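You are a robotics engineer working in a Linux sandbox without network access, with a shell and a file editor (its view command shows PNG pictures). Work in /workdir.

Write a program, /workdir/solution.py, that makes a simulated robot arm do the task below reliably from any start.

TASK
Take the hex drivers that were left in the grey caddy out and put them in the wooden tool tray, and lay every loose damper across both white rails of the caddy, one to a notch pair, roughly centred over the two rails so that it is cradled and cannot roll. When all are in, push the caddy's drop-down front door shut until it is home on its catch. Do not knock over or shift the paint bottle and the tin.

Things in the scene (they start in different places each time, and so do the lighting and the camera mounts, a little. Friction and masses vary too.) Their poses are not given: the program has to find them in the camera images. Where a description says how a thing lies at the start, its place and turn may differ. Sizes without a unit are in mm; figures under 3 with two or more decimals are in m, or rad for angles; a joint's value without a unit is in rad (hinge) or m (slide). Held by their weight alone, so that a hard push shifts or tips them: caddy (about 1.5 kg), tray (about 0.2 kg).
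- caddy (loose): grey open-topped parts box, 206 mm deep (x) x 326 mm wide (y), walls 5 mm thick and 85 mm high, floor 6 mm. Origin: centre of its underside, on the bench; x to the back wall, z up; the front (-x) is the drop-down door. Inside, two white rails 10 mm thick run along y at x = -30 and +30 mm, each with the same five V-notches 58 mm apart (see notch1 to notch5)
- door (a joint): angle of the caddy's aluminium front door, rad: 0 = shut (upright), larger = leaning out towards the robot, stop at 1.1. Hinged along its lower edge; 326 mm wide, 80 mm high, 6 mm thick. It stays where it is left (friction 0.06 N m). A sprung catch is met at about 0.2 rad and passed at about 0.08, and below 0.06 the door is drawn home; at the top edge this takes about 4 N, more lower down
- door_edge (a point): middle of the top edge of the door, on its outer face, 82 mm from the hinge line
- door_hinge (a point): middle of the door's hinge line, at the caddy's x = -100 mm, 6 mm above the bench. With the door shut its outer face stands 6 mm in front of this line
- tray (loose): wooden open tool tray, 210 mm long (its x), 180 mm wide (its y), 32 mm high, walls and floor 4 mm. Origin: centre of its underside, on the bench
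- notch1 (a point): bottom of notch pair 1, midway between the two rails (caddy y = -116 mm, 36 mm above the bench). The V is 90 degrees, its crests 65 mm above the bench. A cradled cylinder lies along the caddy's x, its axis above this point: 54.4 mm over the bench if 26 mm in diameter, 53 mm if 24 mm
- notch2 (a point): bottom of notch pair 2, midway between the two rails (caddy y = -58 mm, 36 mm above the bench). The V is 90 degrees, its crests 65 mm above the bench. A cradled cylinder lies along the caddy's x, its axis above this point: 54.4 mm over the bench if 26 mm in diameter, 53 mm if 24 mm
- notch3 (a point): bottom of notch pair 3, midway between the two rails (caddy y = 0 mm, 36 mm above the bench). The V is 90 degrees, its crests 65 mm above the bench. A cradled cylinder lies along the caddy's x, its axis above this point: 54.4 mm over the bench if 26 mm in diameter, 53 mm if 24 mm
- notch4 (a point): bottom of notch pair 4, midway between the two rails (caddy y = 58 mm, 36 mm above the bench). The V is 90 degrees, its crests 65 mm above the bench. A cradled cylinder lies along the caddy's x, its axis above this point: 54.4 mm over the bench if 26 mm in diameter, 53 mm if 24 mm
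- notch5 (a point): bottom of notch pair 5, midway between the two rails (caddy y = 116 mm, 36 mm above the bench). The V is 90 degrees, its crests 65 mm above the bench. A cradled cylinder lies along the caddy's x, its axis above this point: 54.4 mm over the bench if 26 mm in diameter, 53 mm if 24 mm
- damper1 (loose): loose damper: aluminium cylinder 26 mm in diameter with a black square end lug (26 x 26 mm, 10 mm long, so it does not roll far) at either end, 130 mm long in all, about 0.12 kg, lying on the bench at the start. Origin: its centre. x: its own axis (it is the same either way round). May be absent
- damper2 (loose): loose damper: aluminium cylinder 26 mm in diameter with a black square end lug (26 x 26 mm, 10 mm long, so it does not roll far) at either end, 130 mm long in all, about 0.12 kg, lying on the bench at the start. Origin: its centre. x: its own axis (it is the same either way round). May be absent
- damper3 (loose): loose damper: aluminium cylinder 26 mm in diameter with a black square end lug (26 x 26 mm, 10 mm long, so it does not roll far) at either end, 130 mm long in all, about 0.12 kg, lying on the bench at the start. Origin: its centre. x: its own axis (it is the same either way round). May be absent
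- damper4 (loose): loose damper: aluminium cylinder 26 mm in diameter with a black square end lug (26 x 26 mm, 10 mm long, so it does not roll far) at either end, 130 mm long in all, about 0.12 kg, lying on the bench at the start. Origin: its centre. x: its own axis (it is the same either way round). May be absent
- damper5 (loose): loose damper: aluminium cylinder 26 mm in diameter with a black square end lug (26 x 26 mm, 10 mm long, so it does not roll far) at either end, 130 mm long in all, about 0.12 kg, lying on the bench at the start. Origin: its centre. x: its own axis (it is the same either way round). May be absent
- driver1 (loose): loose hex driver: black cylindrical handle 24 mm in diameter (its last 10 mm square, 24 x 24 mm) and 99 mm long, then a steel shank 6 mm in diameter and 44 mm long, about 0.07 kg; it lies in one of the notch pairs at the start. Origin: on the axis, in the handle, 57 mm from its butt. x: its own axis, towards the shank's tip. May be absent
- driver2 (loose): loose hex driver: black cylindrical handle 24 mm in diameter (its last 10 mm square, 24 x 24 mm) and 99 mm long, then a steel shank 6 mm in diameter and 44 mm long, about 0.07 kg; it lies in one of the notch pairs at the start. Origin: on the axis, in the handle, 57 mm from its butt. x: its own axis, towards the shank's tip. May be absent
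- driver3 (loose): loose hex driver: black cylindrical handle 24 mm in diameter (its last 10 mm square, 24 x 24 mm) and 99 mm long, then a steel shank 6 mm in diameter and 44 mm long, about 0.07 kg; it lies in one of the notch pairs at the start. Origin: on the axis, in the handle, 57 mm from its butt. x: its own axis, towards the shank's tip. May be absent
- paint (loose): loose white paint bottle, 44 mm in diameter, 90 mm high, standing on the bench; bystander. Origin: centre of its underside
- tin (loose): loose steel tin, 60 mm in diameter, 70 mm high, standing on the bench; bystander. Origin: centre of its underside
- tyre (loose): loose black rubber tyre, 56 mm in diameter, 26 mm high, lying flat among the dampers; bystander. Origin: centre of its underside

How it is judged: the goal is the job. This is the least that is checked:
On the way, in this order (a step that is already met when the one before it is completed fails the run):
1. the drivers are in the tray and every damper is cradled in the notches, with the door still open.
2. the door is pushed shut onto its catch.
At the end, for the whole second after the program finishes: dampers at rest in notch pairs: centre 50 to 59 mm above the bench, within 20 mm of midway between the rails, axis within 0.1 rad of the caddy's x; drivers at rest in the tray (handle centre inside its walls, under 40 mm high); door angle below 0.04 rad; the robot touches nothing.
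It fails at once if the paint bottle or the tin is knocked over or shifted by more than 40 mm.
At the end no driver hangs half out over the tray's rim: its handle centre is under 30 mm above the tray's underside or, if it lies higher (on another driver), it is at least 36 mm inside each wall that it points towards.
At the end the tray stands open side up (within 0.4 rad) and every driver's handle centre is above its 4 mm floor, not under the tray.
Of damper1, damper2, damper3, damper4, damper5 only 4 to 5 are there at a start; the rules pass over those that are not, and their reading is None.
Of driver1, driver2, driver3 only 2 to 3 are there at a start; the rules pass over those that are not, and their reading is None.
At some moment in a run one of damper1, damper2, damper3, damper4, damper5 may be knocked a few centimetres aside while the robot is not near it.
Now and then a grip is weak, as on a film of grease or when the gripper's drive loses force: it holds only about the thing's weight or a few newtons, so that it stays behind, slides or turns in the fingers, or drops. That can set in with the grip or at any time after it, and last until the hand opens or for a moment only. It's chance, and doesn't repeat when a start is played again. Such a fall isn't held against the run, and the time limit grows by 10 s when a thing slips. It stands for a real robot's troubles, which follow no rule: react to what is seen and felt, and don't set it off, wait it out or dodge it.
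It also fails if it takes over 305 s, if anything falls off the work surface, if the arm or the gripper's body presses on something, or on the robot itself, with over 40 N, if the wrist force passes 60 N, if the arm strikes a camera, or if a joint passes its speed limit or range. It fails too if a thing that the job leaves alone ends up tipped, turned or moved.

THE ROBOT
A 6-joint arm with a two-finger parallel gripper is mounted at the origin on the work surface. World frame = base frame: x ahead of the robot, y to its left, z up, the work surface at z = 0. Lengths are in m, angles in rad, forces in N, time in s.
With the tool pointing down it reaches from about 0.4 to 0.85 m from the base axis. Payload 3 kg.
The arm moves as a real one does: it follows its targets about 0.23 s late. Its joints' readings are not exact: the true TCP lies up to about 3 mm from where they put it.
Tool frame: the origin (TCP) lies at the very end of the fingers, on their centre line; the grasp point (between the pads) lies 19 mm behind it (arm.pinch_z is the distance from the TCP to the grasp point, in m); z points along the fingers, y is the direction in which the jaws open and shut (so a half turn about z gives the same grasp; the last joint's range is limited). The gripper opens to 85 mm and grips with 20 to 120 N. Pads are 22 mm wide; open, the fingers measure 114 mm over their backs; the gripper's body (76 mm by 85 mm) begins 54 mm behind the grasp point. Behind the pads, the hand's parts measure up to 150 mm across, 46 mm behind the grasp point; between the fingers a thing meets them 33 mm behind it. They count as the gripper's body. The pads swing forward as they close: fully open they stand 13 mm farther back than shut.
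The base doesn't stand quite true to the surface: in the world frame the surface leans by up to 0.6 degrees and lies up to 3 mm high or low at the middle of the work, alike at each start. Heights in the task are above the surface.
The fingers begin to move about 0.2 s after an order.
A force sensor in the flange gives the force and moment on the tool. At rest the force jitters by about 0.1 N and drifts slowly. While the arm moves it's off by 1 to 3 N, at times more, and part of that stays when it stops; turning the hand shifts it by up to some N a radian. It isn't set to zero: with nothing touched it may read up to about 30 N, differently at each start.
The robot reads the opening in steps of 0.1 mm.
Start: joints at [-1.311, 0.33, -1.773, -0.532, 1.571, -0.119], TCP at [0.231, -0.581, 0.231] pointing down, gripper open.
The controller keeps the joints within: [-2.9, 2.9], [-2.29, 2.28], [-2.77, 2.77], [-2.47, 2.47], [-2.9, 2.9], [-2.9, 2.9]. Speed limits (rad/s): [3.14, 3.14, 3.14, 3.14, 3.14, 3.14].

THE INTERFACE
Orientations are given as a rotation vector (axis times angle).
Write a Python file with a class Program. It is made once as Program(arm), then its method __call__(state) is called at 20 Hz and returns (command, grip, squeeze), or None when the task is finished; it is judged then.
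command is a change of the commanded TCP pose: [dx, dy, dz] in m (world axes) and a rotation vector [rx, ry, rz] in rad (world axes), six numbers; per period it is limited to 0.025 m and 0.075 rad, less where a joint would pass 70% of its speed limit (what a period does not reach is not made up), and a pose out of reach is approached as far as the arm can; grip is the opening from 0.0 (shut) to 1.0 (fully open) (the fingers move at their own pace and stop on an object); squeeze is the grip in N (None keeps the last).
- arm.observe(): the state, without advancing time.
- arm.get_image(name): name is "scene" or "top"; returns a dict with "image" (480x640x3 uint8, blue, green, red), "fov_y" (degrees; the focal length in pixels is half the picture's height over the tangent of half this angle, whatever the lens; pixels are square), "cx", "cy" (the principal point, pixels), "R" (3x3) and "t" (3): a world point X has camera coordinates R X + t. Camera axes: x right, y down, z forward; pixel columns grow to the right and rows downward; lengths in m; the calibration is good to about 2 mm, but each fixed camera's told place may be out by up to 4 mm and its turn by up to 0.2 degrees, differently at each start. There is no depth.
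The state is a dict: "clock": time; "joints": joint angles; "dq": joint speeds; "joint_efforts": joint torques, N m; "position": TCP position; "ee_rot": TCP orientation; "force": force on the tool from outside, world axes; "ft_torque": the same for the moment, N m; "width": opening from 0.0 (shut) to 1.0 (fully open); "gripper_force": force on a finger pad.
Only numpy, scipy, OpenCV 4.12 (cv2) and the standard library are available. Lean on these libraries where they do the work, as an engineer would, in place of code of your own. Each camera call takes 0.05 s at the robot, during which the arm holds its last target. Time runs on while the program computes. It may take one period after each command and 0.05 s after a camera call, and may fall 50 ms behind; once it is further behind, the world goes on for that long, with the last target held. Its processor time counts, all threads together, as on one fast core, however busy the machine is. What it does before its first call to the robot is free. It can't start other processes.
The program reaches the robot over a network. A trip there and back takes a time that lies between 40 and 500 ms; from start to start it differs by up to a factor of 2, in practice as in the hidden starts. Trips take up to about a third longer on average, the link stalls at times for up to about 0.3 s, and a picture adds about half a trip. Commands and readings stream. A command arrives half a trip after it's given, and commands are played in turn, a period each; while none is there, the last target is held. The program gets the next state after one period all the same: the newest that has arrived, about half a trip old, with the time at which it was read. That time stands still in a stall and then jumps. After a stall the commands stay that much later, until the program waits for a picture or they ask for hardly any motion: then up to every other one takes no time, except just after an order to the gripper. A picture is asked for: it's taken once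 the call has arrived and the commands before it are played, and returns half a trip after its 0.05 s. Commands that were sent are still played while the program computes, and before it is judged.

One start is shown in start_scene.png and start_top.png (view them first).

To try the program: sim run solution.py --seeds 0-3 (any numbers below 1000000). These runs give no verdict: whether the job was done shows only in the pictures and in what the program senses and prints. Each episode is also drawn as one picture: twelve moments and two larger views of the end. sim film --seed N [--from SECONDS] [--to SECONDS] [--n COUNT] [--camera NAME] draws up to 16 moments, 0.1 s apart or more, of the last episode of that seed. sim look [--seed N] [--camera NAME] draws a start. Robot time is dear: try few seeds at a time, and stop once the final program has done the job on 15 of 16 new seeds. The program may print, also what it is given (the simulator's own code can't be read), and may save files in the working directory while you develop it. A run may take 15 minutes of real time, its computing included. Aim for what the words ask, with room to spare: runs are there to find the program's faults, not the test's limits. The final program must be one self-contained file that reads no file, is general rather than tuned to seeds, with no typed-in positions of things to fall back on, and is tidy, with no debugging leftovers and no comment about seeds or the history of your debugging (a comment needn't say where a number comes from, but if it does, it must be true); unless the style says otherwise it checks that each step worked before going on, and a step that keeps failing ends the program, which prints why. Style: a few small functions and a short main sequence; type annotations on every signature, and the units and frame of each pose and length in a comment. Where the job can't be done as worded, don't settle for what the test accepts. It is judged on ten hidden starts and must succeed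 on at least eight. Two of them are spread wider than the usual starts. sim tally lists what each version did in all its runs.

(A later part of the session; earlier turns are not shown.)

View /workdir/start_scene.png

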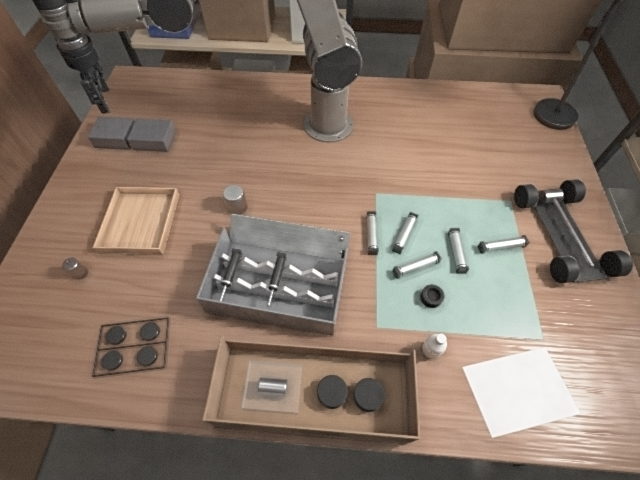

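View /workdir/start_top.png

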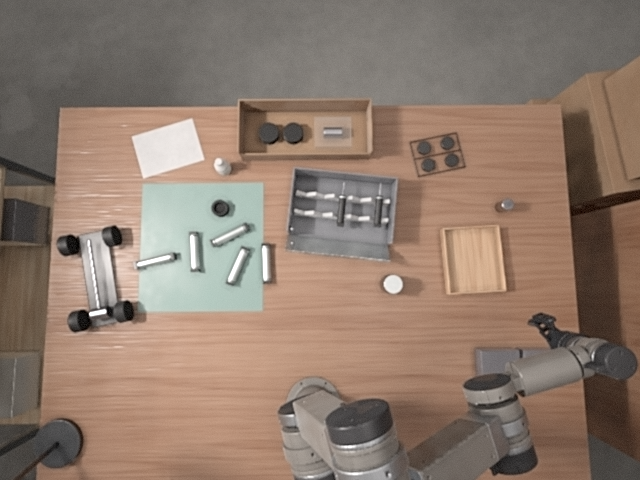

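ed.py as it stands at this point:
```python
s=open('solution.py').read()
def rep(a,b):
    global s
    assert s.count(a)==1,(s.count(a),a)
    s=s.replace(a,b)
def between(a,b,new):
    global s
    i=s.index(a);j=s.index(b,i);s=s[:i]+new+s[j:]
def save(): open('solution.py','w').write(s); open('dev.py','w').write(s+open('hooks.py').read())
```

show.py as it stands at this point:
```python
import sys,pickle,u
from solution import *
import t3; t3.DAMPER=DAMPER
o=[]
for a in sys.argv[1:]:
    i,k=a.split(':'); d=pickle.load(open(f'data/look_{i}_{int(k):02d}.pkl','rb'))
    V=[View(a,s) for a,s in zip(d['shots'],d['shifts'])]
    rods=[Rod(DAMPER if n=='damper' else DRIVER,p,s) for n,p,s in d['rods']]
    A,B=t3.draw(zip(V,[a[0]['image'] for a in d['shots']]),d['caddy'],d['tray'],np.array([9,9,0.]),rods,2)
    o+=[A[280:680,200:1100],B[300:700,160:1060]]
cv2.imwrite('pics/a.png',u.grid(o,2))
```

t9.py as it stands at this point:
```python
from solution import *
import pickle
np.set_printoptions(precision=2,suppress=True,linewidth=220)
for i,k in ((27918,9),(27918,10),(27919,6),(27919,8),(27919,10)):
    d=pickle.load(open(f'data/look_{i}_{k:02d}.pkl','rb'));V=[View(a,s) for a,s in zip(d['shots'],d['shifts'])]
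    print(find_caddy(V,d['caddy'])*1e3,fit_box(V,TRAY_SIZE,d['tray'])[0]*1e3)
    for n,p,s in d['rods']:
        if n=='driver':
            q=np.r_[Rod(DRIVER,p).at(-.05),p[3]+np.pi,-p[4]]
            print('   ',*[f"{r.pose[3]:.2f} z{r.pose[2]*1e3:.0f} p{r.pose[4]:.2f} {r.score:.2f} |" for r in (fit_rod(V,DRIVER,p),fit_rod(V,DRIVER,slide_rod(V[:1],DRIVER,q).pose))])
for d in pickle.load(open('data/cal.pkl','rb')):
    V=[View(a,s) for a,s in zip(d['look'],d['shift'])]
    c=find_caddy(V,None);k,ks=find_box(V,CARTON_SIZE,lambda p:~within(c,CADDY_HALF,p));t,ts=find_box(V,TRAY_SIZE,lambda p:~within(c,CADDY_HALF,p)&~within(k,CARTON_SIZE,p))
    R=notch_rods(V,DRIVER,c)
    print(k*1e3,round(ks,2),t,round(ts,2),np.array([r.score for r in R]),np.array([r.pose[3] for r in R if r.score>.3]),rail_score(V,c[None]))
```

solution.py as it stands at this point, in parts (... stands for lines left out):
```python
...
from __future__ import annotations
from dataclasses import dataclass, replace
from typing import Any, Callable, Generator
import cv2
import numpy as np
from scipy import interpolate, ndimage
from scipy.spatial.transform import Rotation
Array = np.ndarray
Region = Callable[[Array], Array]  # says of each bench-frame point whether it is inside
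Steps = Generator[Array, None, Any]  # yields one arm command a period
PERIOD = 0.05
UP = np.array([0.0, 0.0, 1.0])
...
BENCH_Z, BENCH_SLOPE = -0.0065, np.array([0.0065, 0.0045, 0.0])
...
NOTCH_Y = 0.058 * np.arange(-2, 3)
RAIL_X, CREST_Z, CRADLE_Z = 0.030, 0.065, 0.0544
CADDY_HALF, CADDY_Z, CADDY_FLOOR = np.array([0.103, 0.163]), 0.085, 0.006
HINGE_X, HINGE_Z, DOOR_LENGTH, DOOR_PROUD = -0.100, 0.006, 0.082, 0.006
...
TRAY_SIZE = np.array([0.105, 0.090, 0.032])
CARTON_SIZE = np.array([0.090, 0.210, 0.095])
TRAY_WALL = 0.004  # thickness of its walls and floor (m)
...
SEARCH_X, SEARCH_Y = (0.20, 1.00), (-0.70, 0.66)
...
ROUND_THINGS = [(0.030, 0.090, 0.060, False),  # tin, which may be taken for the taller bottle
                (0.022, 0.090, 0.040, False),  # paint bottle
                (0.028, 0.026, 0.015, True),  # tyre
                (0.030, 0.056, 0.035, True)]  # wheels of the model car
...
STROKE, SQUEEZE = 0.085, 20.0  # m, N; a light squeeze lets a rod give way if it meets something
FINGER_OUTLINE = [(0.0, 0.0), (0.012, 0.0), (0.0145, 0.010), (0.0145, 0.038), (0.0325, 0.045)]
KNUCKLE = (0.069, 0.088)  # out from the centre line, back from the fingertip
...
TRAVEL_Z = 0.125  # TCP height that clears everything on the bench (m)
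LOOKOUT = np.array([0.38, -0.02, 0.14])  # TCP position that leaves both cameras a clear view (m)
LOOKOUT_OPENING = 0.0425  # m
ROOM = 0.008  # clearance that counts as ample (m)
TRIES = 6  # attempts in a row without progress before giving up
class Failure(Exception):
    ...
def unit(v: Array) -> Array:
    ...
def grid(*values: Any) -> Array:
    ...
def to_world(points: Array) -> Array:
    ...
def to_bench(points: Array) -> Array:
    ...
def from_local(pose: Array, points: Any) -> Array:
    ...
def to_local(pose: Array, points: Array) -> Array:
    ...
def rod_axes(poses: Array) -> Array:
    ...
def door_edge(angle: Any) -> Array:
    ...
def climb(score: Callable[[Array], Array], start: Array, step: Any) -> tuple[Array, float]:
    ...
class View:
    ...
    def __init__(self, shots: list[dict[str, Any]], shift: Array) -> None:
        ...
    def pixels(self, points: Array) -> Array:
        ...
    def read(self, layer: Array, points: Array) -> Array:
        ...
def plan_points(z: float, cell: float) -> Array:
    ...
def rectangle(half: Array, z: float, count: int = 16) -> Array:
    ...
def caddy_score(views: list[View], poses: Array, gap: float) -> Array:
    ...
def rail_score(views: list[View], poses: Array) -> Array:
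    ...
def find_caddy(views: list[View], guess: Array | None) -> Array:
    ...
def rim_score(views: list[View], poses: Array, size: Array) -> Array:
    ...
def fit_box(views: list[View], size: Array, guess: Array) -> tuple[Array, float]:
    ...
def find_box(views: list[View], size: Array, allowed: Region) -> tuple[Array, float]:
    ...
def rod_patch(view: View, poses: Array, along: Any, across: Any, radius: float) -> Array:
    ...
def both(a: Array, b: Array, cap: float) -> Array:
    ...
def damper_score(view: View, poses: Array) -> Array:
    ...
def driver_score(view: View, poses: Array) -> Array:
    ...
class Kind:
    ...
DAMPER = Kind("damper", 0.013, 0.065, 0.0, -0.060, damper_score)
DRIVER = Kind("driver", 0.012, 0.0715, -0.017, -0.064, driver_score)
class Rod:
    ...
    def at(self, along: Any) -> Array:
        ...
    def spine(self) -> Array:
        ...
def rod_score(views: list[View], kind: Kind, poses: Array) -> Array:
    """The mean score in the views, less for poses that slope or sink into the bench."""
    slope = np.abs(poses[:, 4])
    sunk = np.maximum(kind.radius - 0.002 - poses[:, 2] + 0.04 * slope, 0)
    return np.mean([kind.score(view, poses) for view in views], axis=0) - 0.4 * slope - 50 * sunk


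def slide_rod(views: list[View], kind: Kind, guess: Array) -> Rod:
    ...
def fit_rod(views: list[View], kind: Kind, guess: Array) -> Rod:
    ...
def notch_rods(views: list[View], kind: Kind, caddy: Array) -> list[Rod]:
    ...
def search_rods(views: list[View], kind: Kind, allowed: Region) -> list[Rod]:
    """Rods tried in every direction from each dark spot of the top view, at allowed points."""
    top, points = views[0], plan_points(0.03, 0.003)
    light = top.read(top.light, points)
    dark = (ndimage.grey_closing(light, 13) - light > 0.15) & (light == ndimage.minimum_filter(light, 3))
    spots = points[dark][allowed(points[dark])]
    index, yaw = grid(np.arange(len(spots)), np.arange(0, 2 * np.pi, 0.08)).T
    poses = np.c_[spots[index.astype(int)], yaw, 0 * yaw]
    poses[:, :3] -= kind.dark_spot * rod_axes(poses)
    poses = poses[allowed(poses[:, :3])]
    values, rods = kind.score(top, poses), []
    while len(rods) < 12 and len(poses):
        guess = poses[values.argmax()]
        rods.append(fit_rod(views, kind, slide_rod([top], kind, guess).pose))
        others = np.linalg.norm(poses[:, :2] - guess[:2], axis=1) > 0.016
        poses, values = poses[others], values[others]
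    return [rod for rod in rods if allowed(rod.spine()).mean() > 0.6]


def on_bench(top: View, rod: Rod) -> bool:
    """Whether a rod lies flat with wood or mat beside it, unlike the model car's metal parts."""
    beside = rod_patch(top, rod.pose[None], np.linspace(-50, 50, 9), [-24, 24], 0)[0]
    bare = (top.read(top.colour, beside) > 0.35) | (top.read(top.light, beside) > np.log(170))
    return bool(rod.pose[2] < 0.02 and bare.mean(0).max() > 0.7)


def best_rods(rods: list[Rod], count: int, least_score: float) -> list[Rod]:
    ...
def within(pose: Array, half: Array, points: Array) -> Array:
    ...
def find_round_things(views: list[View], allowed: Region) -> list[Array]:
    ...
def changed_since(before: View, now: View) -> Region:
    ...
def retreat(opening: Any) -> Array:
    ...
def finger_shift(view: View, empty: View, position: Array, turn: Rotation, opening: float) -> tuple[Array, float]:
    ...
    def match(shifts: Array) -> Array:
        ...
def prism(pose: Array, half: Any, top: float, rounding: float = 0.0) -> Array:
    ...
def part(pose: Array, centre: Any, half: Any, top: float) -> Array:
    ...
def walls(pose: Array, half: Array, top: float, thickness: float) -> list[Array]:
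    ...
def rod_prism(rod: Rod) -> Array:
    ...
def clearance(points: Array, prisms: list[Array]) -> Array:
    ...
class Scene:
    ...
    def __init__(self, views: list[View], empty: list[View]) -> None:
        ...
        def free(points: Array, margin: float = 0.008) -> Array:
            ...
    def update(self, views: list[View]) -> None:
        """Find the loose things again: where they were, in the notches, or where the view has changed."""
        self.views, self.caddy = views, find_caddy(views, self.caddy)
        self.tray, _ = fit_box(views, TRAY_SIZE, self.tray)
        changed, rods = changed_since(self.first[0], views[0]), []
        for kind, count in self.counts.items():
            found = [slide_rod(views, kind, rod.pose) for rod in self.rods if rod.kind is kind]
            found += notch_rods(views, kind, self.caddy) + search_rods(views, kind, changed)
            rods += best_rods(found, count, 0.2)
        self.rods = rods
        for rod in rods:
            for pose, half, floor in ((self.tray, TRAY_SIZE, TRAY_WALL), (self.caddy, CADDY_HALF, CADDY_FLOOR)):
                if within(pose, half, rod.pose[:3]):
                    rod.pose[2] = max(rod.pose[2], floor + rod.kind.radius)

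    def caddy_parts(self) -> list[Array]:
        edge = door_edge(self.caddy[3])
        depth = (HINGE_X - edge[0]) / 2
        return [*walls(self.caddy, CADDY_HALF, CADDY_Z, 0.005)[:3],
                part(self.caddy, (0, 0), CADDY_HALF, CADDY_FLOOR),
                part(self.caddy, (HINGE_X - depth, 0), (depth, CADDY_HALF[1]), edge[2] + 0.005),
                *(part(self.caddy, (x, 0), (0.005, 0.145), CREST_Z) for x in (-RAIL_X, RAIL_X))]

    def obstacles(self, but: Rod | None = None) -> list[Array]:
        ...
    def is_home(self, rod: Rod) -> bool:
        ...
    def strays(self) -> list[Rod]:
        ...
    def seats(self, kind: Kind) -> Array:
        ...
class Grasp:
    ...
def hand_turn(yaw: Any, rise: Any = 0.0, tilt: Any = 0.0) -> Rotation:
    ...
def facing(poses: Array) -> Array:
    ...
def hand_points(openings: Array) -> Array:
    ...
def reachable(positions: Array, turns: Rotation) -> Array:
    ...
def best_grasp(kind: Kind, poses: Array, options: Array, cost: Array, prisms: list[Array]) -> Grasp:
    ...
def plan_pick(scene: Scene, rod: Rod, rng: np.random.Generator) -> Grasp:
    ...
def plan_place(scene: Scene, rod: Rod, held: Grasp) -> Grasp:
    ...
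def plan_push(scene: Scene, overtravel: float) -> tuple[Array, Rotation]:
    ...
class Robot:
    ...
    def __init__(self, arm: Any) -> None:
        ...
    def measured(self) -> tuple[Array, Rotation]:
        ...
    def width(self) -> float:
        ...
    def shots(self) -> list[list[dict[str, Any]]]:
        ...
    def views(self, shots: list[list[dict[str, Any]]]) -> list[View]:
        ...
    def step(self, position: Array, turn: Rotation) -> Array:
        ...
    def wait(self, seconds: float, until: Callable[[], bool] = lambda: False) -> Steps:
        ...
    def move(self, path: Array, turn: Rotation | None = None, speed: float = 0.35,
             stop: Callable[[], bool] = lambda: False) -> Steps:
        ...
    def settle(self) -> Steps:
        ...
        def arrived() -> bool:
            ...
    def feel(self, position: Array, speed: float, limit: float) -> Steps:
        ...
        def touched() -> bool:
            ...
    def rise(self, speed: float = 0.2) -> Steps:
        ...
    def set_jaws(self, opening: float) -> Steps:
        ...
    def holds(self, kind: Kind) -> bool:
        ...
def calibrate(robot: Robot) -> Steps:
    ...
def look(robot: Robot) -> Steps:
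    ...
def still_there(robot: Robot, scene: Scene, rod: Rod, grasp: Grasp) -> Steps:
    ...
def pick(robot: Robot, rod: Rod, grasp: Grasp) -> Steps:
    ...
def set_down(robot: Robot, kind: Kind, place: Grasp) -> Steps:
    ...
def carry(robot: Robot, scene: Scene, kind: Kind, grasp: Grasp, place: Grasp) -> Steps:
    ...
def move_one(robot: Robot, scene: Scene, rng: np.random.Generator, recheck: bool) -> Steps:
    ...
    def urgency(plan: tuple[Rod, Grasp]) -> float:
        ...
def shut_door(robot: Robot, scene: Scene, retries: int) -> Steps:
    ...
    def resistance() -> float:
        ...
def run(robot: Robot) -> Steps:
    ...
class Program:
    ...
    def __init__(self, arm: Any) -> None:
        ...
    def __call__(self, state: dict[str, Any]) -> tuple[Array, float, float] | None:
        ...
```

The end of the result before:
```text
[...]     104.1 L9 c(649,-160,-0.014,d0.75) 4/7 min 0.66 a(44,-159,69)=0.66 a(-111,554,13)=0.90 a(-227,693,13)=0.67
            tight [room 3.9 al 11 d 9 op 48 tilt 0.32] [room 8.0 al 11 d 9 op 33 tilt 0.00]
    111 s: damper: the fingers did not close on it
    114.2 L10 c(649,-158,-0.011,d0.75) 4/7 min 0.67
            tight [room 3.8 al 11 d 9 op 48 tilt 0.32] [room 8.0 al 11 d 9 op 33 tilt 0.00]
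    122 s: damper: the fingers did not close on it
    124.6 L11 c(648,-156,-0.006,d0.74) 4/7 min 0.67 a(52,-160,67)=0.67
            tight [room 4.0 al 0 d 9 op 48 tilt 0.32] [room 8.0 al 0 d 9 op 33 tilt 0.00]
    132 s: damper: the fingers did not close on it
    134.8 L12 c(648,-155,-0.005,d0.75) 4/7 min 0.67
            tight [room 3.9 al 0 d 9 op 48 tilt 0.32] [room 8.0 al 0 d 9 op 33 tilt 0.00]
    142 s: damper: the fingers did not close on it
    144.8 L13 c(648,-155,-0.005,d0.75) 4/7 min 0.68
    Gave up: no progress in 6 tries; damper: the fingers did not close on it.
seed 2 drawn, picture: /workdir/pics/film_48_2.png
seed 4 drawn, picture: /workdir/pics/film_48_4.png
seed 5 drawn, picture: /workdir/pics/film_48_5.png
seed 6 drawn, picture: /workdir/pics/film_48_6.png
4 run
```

```bash
cd /workdir; sed -i 's/A\[280:680,200:1100\],B\[300:700,160:1060\]/A[280:680,80:1080],B[300:700,220:1220]/' show.py; python3 show.py 14833:3 14831:6 14831:8 14829:8
```

View /workdir/pics/a.png

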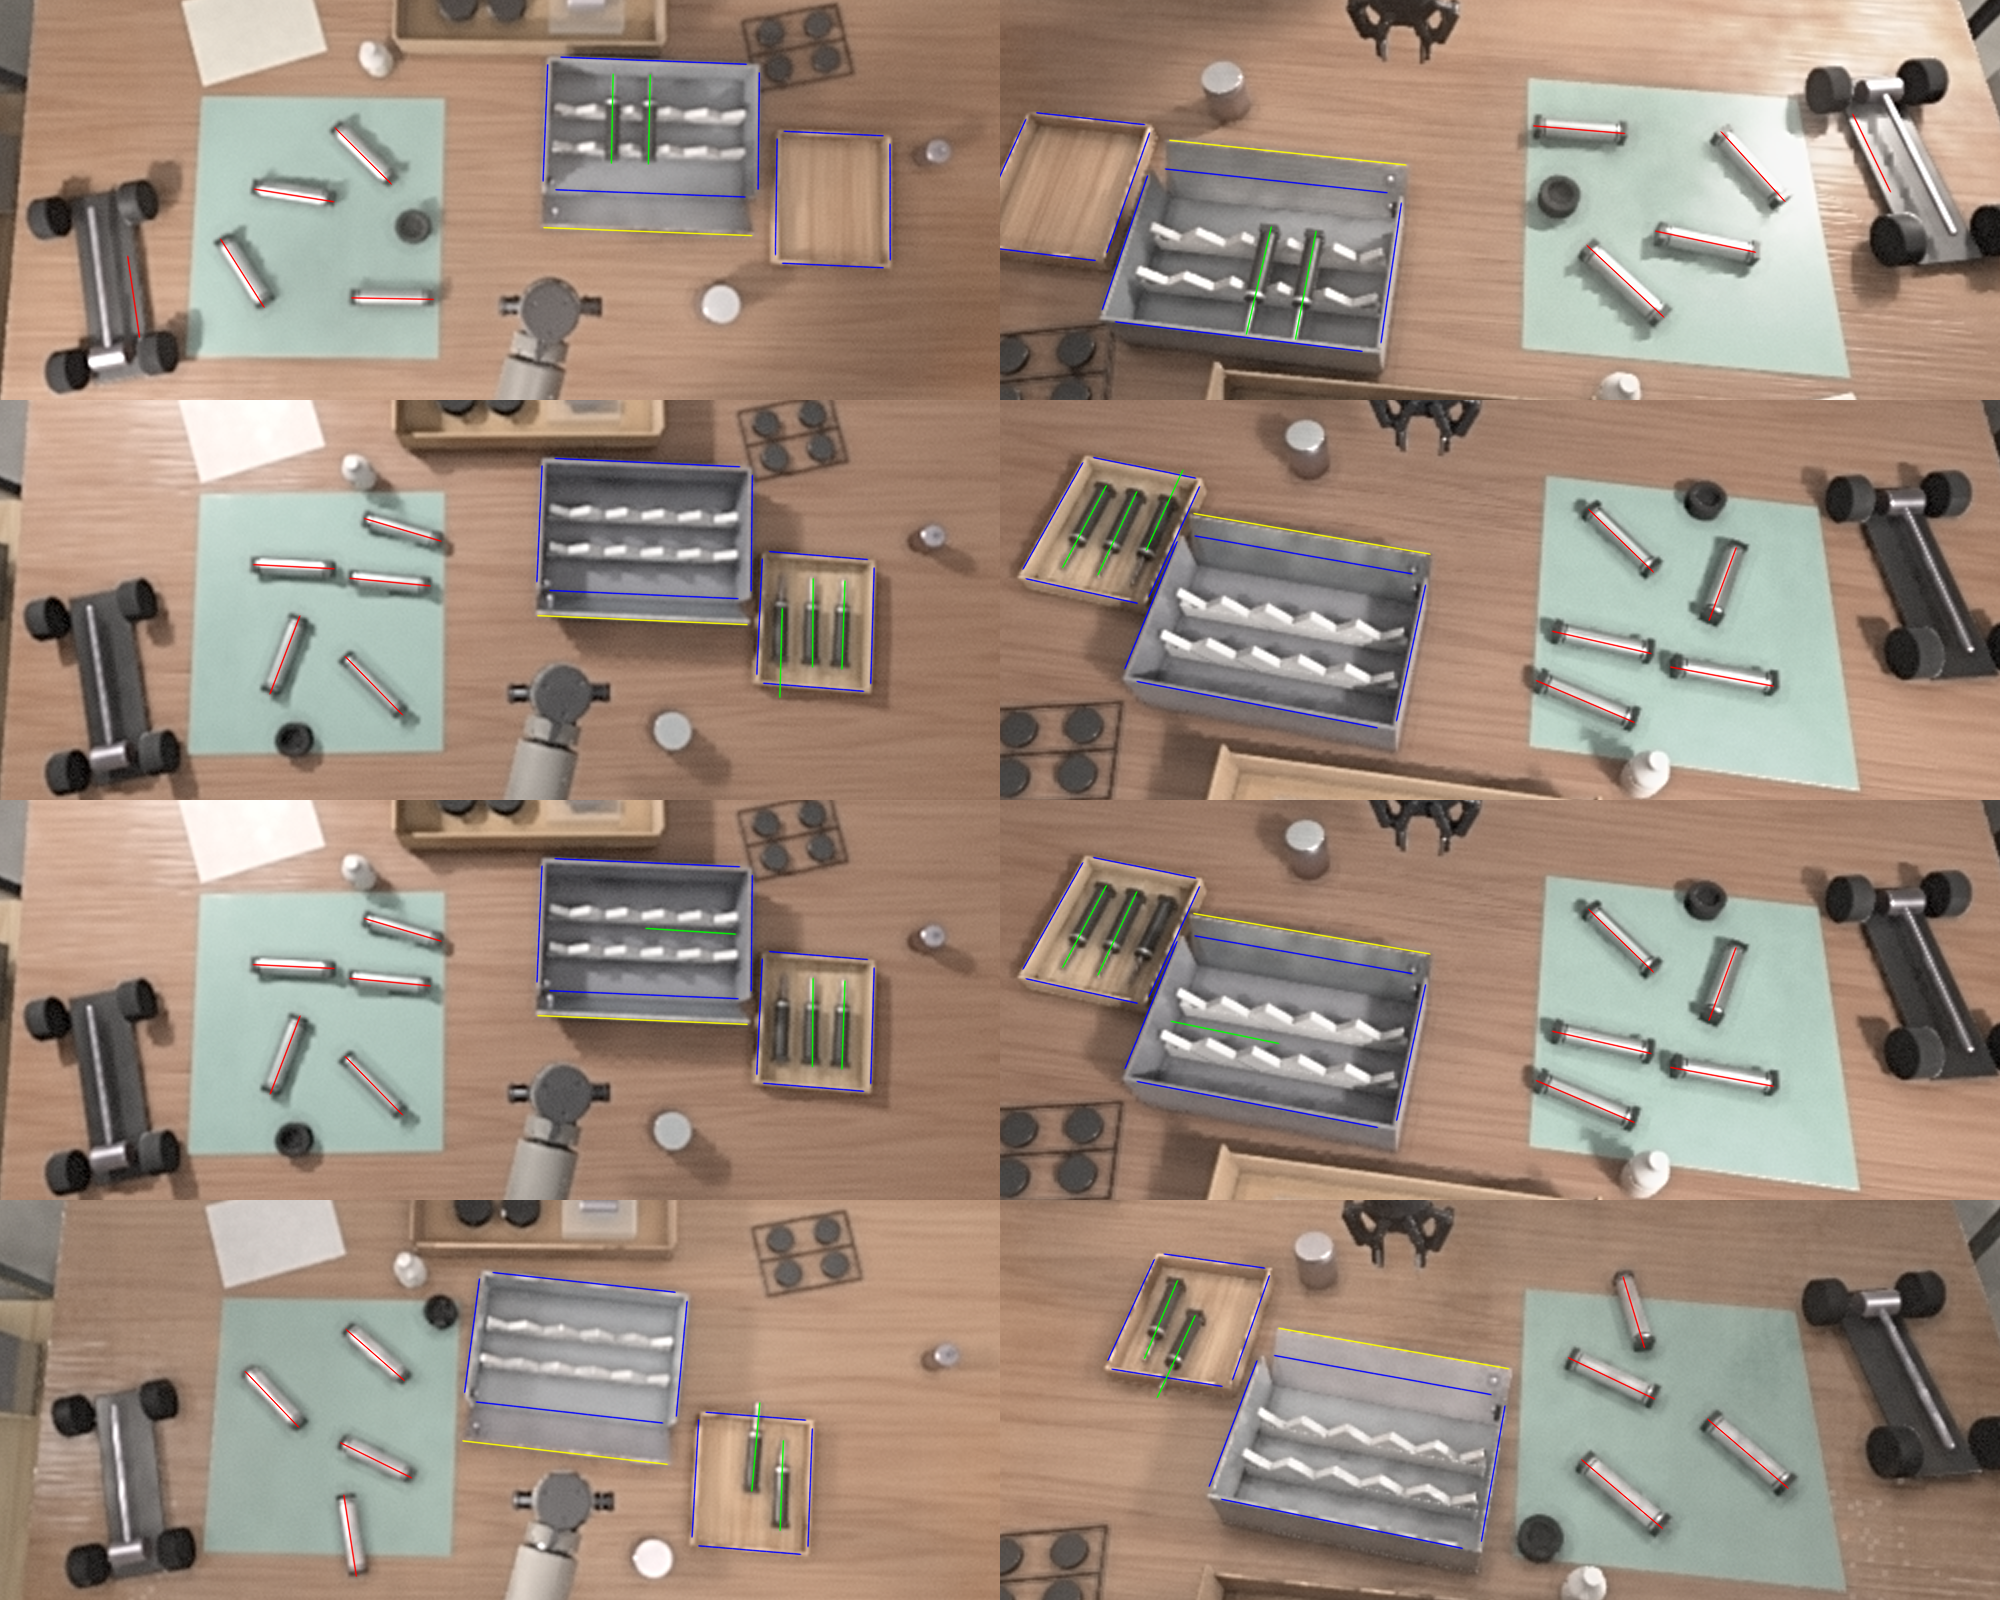

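```bash
cd /workdir; python3 - <<'E'
from ed import *
between("    dark = (ndimage.grey_closing","def on_bench",'''    sample = light == ndimage.minimum_filter(light, 3)
    sample[::2, ::2] = True
    spots = points[sample & (ndimage.black_tophat(light, 13) > 0.15)]
    spots = spots[allowed(spots)]
    index, yaw = grid(np.arange(len(spots)), np.arange(0, 2 * np.pi, 0.1)).T
    poses = np.c_[spots[index.astype(int)], yaw, 0 * yaw]
    poses[:, :3] -= kind.dark_spot * rod_axes(poses)
    poses = poses[allowed(poses[:, :3])]
    values, rods = kind.score(top, poses), []
    while len(rods) < 24 and len(poses) and values.max() > -0.1:
        guess = poses[values.argmax()]
        rods.append(fit_rod(views, kind, slide_rod([top], kind, guess).pose))
        alike = within(guess[[0, 1, 3]], np.array([0.03, 0.012]), poses) & (np.cos(poses[:, 3] - guess[3]) > 0.9)
        poses, values = poses[~alike], values[~alike]
    return [rod for rod in rods if allowed(rod.spine()).mean() > 0.6]


''')
rep('''    """The mean score in the views, less for poses that slope or sink into the bench."""
''','''    """The mean score in the views, less for poses that slope or sink into the bench.

    No view counts for much more than the first, so a glint in one alone is no rod.
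    """
    scores = np.array([kind.score(view, poses) for view in views])
''')
rep("np.mean([kind.score(view, poses) for view in views], axis=0) - 0.4","np.minimum(scores, scores[0] + 0.4).mean(0) - 0.4")
rep("            rods += best_rods(found, count, 0.2)","            rods += best_rods([rod for rod in found if self.is_possible(rod)], count, 0.33)")
rep("    def caddy_parts(self)",'''    def is_possible(self, rod: Rod) -> bool:
        """False for a rod that would run inside a wall, a rail or the door's edge: they look like rods."""
        edge = door_edge(self.caddy[3])
        solids = [*walls(self.caddy, CADDY_HALF, CADDY_Z + 0.01, 0.005)[:3], *self.rails(),
                  part(self.caddy, (edge[0] + 0.003, 0), (0.003, CADDY_HALF[1]), edge[2] + 0.01)]
        return bool(np.mean(clearance(rod.spine(), solids) < 0.007) < 0.55)

    def rails(self) -> list[Array]:
        return [part(self.caddy, (x, 0), (0.005, 0.145), CREST_Z) for x in (-RAIL_X, RAIL_X)]

    def caddy_parts(self)''')
rep('''edge[2] + 0.005),
                *(part(self.caddy, (x, 0), (0.005, 0.145), CREST_Z) for x in (-RAIL_X, RAIL_X))]''','''edge[2] + 0.005),
                *self.rails()]''')
save()
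E
cat > replay.py <<'E'
from solution import *
import pickle,glob,sys,time
from multiprocessing import Pool
np.set_printoptions(precision=2,suppress=True,linewidth=220)
def load(f):
    d=pickle.load(open(f,'rb')); return [View(a,s) for a,s in zip(d['shots'],d['shifts'])]
def init(V):
    S=Scene(V,V); free=lambda p:clearance(p*[1,1,0],[S.fixed[0],prism(S.caddy,CADDY_HALF,.085)])>.008
    return S,f"{list(S.counts.values())} {np.array([r.score for r in best_rods([r for r in search_rods(V,DAMPER,free) if on_bench(V[0],r)],6,-1)])} {np.array([r.score for r in notch_rods(V,DRIVER,S.caddy)])}"
def one(i):
    F=[f for f in sorted(glob.glob(f'data/look_{i}_*')) if 'rods' in pickle.load(open(f,'rb'))]
    S,o=init(load(F[0])); o=[f'{i} {o}']; T=[]
    for f in F[1:]:
        V=load(f); old=S.rods; t=time.process_time(); S.update(V); T.append(time.process_time()-t); ch=changed_since(S.first[0],V[0]); l=f[-6:-4]
        for k,n in S.counts.items():
            A=best_rods([r for r in search_rods(V,k,ch) if S.is_possible(r)],12,-1); cur=[r for r in S.rods if r.kind is k]
            near=lambda a,B:any(np.linalg.norm(a.pose[:3]-b.pose[:3])<.012 for b in B)
            miss=sum(not near(r,A) for r in cur if ch(r.spine()).all())
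            dec=max([r.score for r in A+notch_rods(V,k,S.caddy) if not any(np.linalg.norm(r.spine()[:,None]-c.spine(),axis=2).min(1).mean()<.02 for c in cur)],default=-1)
            l+=f" {k.name[1]}{sum(map(S.is_home,cur))}/{len(cur)} {min(r.score for r in cur):.2f}>{dec:.2f}"+(f" MISS{miss}" if miss else "")
        o.append(l)
    return o[0]+f' tmax {max(T):.1f}\n    '+' | '.join(o[1:])
def first(d): return init([View(a,s) for a,s in zip(d['look'],d['shift'])])[1]
if __name__=='__main__':
  with Pool(4) as p:
    if sys.argv[1]=='cal': print(*p.map(first,pickle.load(open('data/cal.pkl','rb'))),sep='\n')
    else: print(*p.map(one,sys.argv[1:]),sep='\n')
E
export OMP_NUM_THREADS=1; python3 replay.py cal; python3 replay.py 27919 1623 1624 1627 1629 14829 14831 14833
```

```text
[2, 4] [1.1  1.06 1.04 1.04 0.2  0.2 ] [-0.44 -0.43  0.63  0.53 -0.24]
[3, 5] [1.03 0.95 0.82 0.75 0.67 0.31] [ 0.57 -0.26  0.55  0.57 -0.3 ]
[3, 5] [1.13 1.11 1.07 0.98 0.95 0.33] [ 0.67 -0.49  0.66  0.6  -0.29]
[2, 4] [1.05 0.99 0.99 0.97 0.31 0.31] [ 0.59 -0.53 -0.4   0.53 -0.37]
[2, 4] [0.89 0.89 0.88 0.82 0.21 0.19] [-0.49 -0.36  0.66  0.5  -0.29]
[2, 5] [0.94 0.89 0.86 0.6  0.59 0.17] [-0.4  -0.19  0.61  0.63 -0.05]
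[3, 5] [1.14 1.08 0.91 0.87 0.82 0.38] [ 0.64 -0.19  0.46  0.59 -0.3 ]
[2, 4] [1.14 1.07 0.92 0.57 0.24 0.12] [-0.5  -0.33  0.63  0.6  -0.07]
[3, 4] [1.14 1.09 1.07 1.07 0.3  0.21] [ 0.56 -0.37  0.65  0.61 -0.33]
[2, 5] [1.13 1.   0.94 0.83 0.79 0.41] [ 0.51 -0.28 -0.22  0.5  -0.26]
[3, 5] [1.1  1.03 1.03 0.96 0.87 0.3 ] [ 0.64 -0.51  0.63  0.63 -0.27]
[2, 5] [1.23 0.97 0.95 0.95 0.92 0.22] [-0.49 -0.41  0.64  0.6  -0.05]
[2, 5] [1.29 1.08 1.04 1.02 0.91 0.31] [ 0.6  -0.14 -0.11  0.76 -0.1 ]
[3, 5] [1.19 1.13 0.95 0.9  0.87 0.31] [ 0.74 -0.42  0.62  0.74 -0.14]
[2, 5] [1.06 0.99 0.9  0.85 0.8  0.38] [ 0.63 -0.25 -0.35  0.59 -0.09]
[3, 5] [0.99 0.87 0.78 0.73 0.71 0.23] [ 0.65 -0.4   0.69  0.72 -0.15]
27919 [3, 5] [1.03 0.95 0.83 0.75 0.68 0.32] [ 0.59 -0.26  0.56  0.58 -0.29] tmax 2.1
    04 r1/3 0.60>-0.23 a0/5 0.65>-0.39 | 05 r2/3 0.59>0.20 a0/5 0.74>0.20 | 06 r3/3 1.10>0.25 a0/5 0.74>0.22 | 07 r2/3 1.05>0.21 a0/5 0.74>0.23 | 08 r1/3 1.00>0.20 a0/5 0.74>0.23 | 09 r1/3 0.97>0.20 a0/5 0.74>0.22 | 10 r0/3 0.97>0.22 a0/5 0.74>0.23 | 11 r0/3 0.97>0.21 a0/5 0.74>0.18 | 12 r0/3 0.97>0.22 a0/5 0.74>0.23 | 13 r0/3 0.97>0.23 a0/5 0.74>0.23
1623 [2, 4] [1.15 1.1  1.09 1.06 0.33 0.23] [-0.46 -0.46  0.67  0.58 -0.24] tmax 2.1
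    04 r1/2 0.59>0.16 a0/4 1.04>-0.31 | 05 r2/2 0.94>0.15 a0/4 1.04>0.02 | 06 r2/2 0.94>0.16 a1/4 0.88>0.06 | 07 r2/2 0.94>0.16 a2/4 0.88>0.09 | 08 r2/2 0.94>0.18 a2/4 0.88>0.09 | 09 r2/2 0.94>0.18 a3/4 0.84>-0.17 | 10 r2/2 0.94>0.17 a4/4 0.85>0.08 | 11 r2/2 0.94>0.22 a4/4 0.86>0.28
1624 [3, 5] [1.03 0.95 0.83 0.75 0.68 0.32] [ 0.59 -0.26  0.56  0.58 -0.29] tmax 2.7
    04 r1/3 0.60>-0.24 a0/5 0.65>-0.28 | 05 r2/3 0.59>0.20 a0/5 0.74>0.20 | 06 r3/3 1.09>0.22 a0/5 0.74>0.23 | 07 r3/3 1.08>0.25 a1/5 0.74>0.22 | 08 r3/3 1.09>0.35 a2/5 0.74>0.23 | 09 r3/3 1.09>0.30 a3/5 0.71>0.14 | 10 r3/3 1.09>0.31 a4/5 0.67>-0.46 | 11 r3/3 1.09>0.35 a5/5 0.66>-1.00 | 12 r3/3 1.08>0.32 a5/5 0.63>-1.00 | 13 r3/3 1.09>0.38 a5/5 0.67>-1.00 | 14 r3/3 1.08>0.41 a5/5 0.65>-1.00 | 15 r3/3 1.09>0.47 a4/5 0.66>0.05 | 16 r3/3 1.09>0.37 a5/5 0.69>-1.00
1627 [3, 5] [1.13 1.1  1.06 0.98 0.95 0.34] [ 0.68 -0.49  0.66  0.62 -0.3 ] tmax 2.5
    04 r1/3 0.62>0.15 a0/5 0.89>0.04 | 05 r2/3 0.57>0.16 a0/5 0.88>0.11 | 06 r3/3 0.78>0.16 a0/5 0.88>-0.02 | 07 r3/3 0.79>0.16 a1/5 0.92>0.11 | 08 r3/3 0.78>0.17 a2/5 0.92>0.21 | 09 r3/3 0.79>0.18 a3/5 0.94>-0.34 | 10 r3/3 0.79>0.19 a4/5 0.92>0.15 | 11 r3/3 0.79>0.43 a5/5 0.94>0.15 | 12 r3/3 0.79>0.36 a5/5 0.93>-1.00 | 13 r3/3 0.79>0.45 a5/5 0.95>0.15 | 14 r3/3 0.78>0.38 a5/5 0.94>-1.00 | 15 r3/3 0.78>0.34 a5/5 0.93>-1.00 | 16 r3/3 0.77>0.31 a5/5 0.92>0.05
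1629 [2, 4] [1.05 1.01 0.99 0.99 0.32 0.3 ] [ 0.63 -0.53 -0.41  0.55 -0.37] tmax 2.2
    04 r1/2 0.65>0.06 a0/4 0.97>-0.24 | 05 r2/2 0.87>0.07 a0/4 0.97>-0.14 | 06 r2/2 0.87>0.07 a1/4 0.95>-0.25 | 07 r2/2 0.88>0.06 a2/4 0.93>0.10 | 08 r2/2 0.88>0.06 a3/4 0.91>0.08 | 09 r2/2 0.87>0.06 a4/4 0.93>0.14 | 10 r2/2 0.88>0.22 a4/4 0.94>0.23 | 11 r2/2 0.87>0.28 a4/4 0.91>-0.28 | 12 r2/2 0.88>0.22 a4/4 0.91>0.08 | 13 r2/2 0.87>0.34 a4/4 0.92>0.35 | 14 r2/2 0.88>0.29 a4/4 0.92>0.30
14829 [2, 4] [0.9  0.89 0.88 0.83 0.2  0.19] [-0.5  -0.36  0.66  0.52 -0.29] tmax 1.8
    04 r1/2 0.52>-0.29 a0/4 0.80>-0.23 | 05 r2/2 0.83>0.06 a0/4 0.80>0.02 | 06 r1/2 0.84>0.03 a0/4 0.80>0.02 | 07 r2/2 0.82>0.06 a0/4 0.80>0.02 | 08 r1/2 0.84>-0.05 a0/4 0.80>0.02 | 09 r2/2 0.82>0.06 a0/4 0.80>0.02 | 10 r2/2 0.82>0.06 a1/4 0.78>0.02 | 11 r2/2 0.82>0.06 a2/4 0.85>0.09 | 12 r2/2 0.82>0.05 a3/4 0.82>-0.07 | 13 r2/2 0.82>0.07 a4/4 0.84>-0.31 | 14 r2/2 0.82>0.04 a4/4 0.84>0.11
14831 [3, 5] [1.14 1.08 0.91 0.87 0.81 0.38] [ 0.65 -0.19  0.47  0.59 -0.32] tmax 2.1
    04 r1/3 0.61>0.25 a0/5 0.80>0.13 | 05 r2/3 0.66>0.25 a0/5 0.80>0.10 | 06 r3/3 0.72>0.28 a0/5 0.81>0.15 | 07 r2/3 0.81>0.28 a0/5 0.80>0.15 | 08 r3/3 0.72>0.28 a0/5 0.80>0.14 | 09 r3/3 0.72>0.27 a0/5 0.81>0.14 | 10 r3/3 0.72>0.27 a0/5 0.80>0.14 | 11 r3/3 0.72>0.28 a0/5 0.80>0.05
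14833 [2, 5] [0.95 0.89 0.87 0.61 0.6  0.18] [-0.4  -0.19  0.62  0.64 -0.05] tmax 2.3
    04 r1/2 0.63>0.12 a0/5 0.61>-0.03 | 05 r2/2 1.00>0.14 a0/5 0.61>0.07 | 06 r2/2 1.01>0.19 a1/5 0.61>0.07 | 07 r2/2 1.00>0.28 a2/5 0.61>0.07 | 08 r2/2 1.00>0.35 a2/5 0.61>0.07 | 09 r2/2 1.00>0.31 a2/5 0.61>-0.01 | 10 r2/2 1.01>0.31 a2/5 0.61>-0.01 | 11 r2/2 1.01>0.33 a2/5 0.61>0.09 | 12 r2/2 1.01>0.34 a2/5 0.60>0.08 | 13 r2/2 1.01>0.33 a2/5 0.61>0.06
```

```bash
cd /workdir; cat > t10.py <<'E'
from replay import *
def f(d):
    V=[View(a,s) for a,s in zip(d['look'],d['shift'])];S=Scene(V,V); free=lambda p:clearance(p*[1,1,0],[S.fixed[0],prism(S.caddy,CADDY_HALF,.085)])>.008
    o=[]
    for r in best_rods([r for r in search_rods(V,DAMPER,free) if on_bench(V[0],r)],7,.28):
        top=V[0];b=rod_patch(top,r.pose[None],np.linspace(-50,50,9),[-22,22],0)[0]
        bare=((top.read(top.colour,b)>.35)|(top.read(top.light,b)>np.log(170))).mean(0)
        core=np.exp(top.read(top.light,r.at(np.linspace(-.04,.04,5))).mean())
        if r.score<.8 or bare.min()<.8: o.append(f"{r.score:.2f} at {r.pose[:2]} views {np.array([damper_score(v,r.pose[None])[0] for v in V])} bare {bare} core {core:.0f}")
    return o
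with Pool(4) as p: print(*sorted(sum(p.map(f,pickle.load(open('data/cal.pkl','rb'))),[])),sep='\n')
E
OMP_NUM_THREADS=1 python3 t10.py
```

```text
0.28 at [0.53 0.69] views [0.35 0.18] bare [0.   0.78] core 95
0.30 at [0.42 0.16] views [0.12 0.45] bare [1.   0.67] core 179
0.30 at [0.87 0.38] views [0.33 0.28] bare [1. 1.] core 221
0.31 at [0.38 0.65] views [0.22 0.4 ] bare [0. 1.] core 123
0.31 at [0.78 0.55] views [0.17 0.42] bare [1. 1.] core 263
0.31 at [0.78 0.55] views [0.18 0.41] bare [1. 1.] core 256
0.31 at [0.78 0.56] views [0.23 0.36] bare [1. 1.] core 217
0.31 at [0.79 0.4 ] views [0.21 0.38] bare [1. 1.] core 224
0.33 at [0.87 0.39] views [0.3  0.37] bare [1. 1.] core 206
0.34 at [0.44 0.66] views [0.39 0.23] bare [1. 0.] core 121
0.38 at [0.3  0.47] views [0.32 0.41] bare [1. 1.] core 194
0.38 at [0.53 0.69] views [0.51 0.14] bare [0. 1.] core 125
0.41 at [0.44 0.65] views [0.48 0.24] bare [1. 0.] core 133
0.57 at [0.43 0.13] views [0.74 0.4 ] bare [1.   0.89] core 223
0.59 at [0.42 0.47] views [0.98 0.19] bare [1. 1.] core 256
0.60 at [0.38 0.64] views [0.5 0.7] bare [0. 1.] core 135
0.67 at [0.5 0.5] views [0.68 0.59] bare [1. 1.] core 185
0.71 at [0.44 0.21] views [0.7 0.7] bare [1. 1.] core 213
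0.73 at [0.39 0.29] views [0.75 0.71] bare [1. 1.] core 215
0.75 at [0.37 0.2 ] views [0.81 0.65] bare [1.   0.89] core 207
0.78 at [0.65 0.3 ] views [0.6  0.95] bare [1. 1.] core 264
0.79 at [0.57 0.38] views [0.64 0.93] bare [1. 1.] core 258
0.80 at [0.42 0.37] views [0.83 0.76] bare [1. 1.] core 196
0.87 at [0.37 0.21] views [0.9  0.84] bare [1.   0.67] core 228
0.88 at [0.32 0.32] views [1.   0.71] bare [0.89 0.67] core 236
0.89 at [0.54 0.46] views [0.83 0.83] bare [1. 0.] core 262
0.89 at [0.62 0.29] views [0.89 0.86] bare [0.44 1.  ] core 259
0.94 at [0.61 0.29] views [1.03 0.84] bare [0. 1.] core 261
1.04 at [0.68 0.18] views [1.05 1.03] bare [0.33 1.  ] core 233
1.07 at [0.46 0.48] views [1.03 1.03] bare [1.   0.56] core 207
1.10 at [0.45 0.4 ] views [1.05 1.14] bare [0.78 1.  ] core 266
1.10 at [0.65 0.18] views [1.21 0.97] bare [0.56 1.  ] core 264
1.11 at [0.51 0.49] views [1.02 1.15] bare [0.78 0.78] core 198
1.23 at [0.33 0.37] views [1.19 1.23] bare [0.78 1.  ] core 241
```

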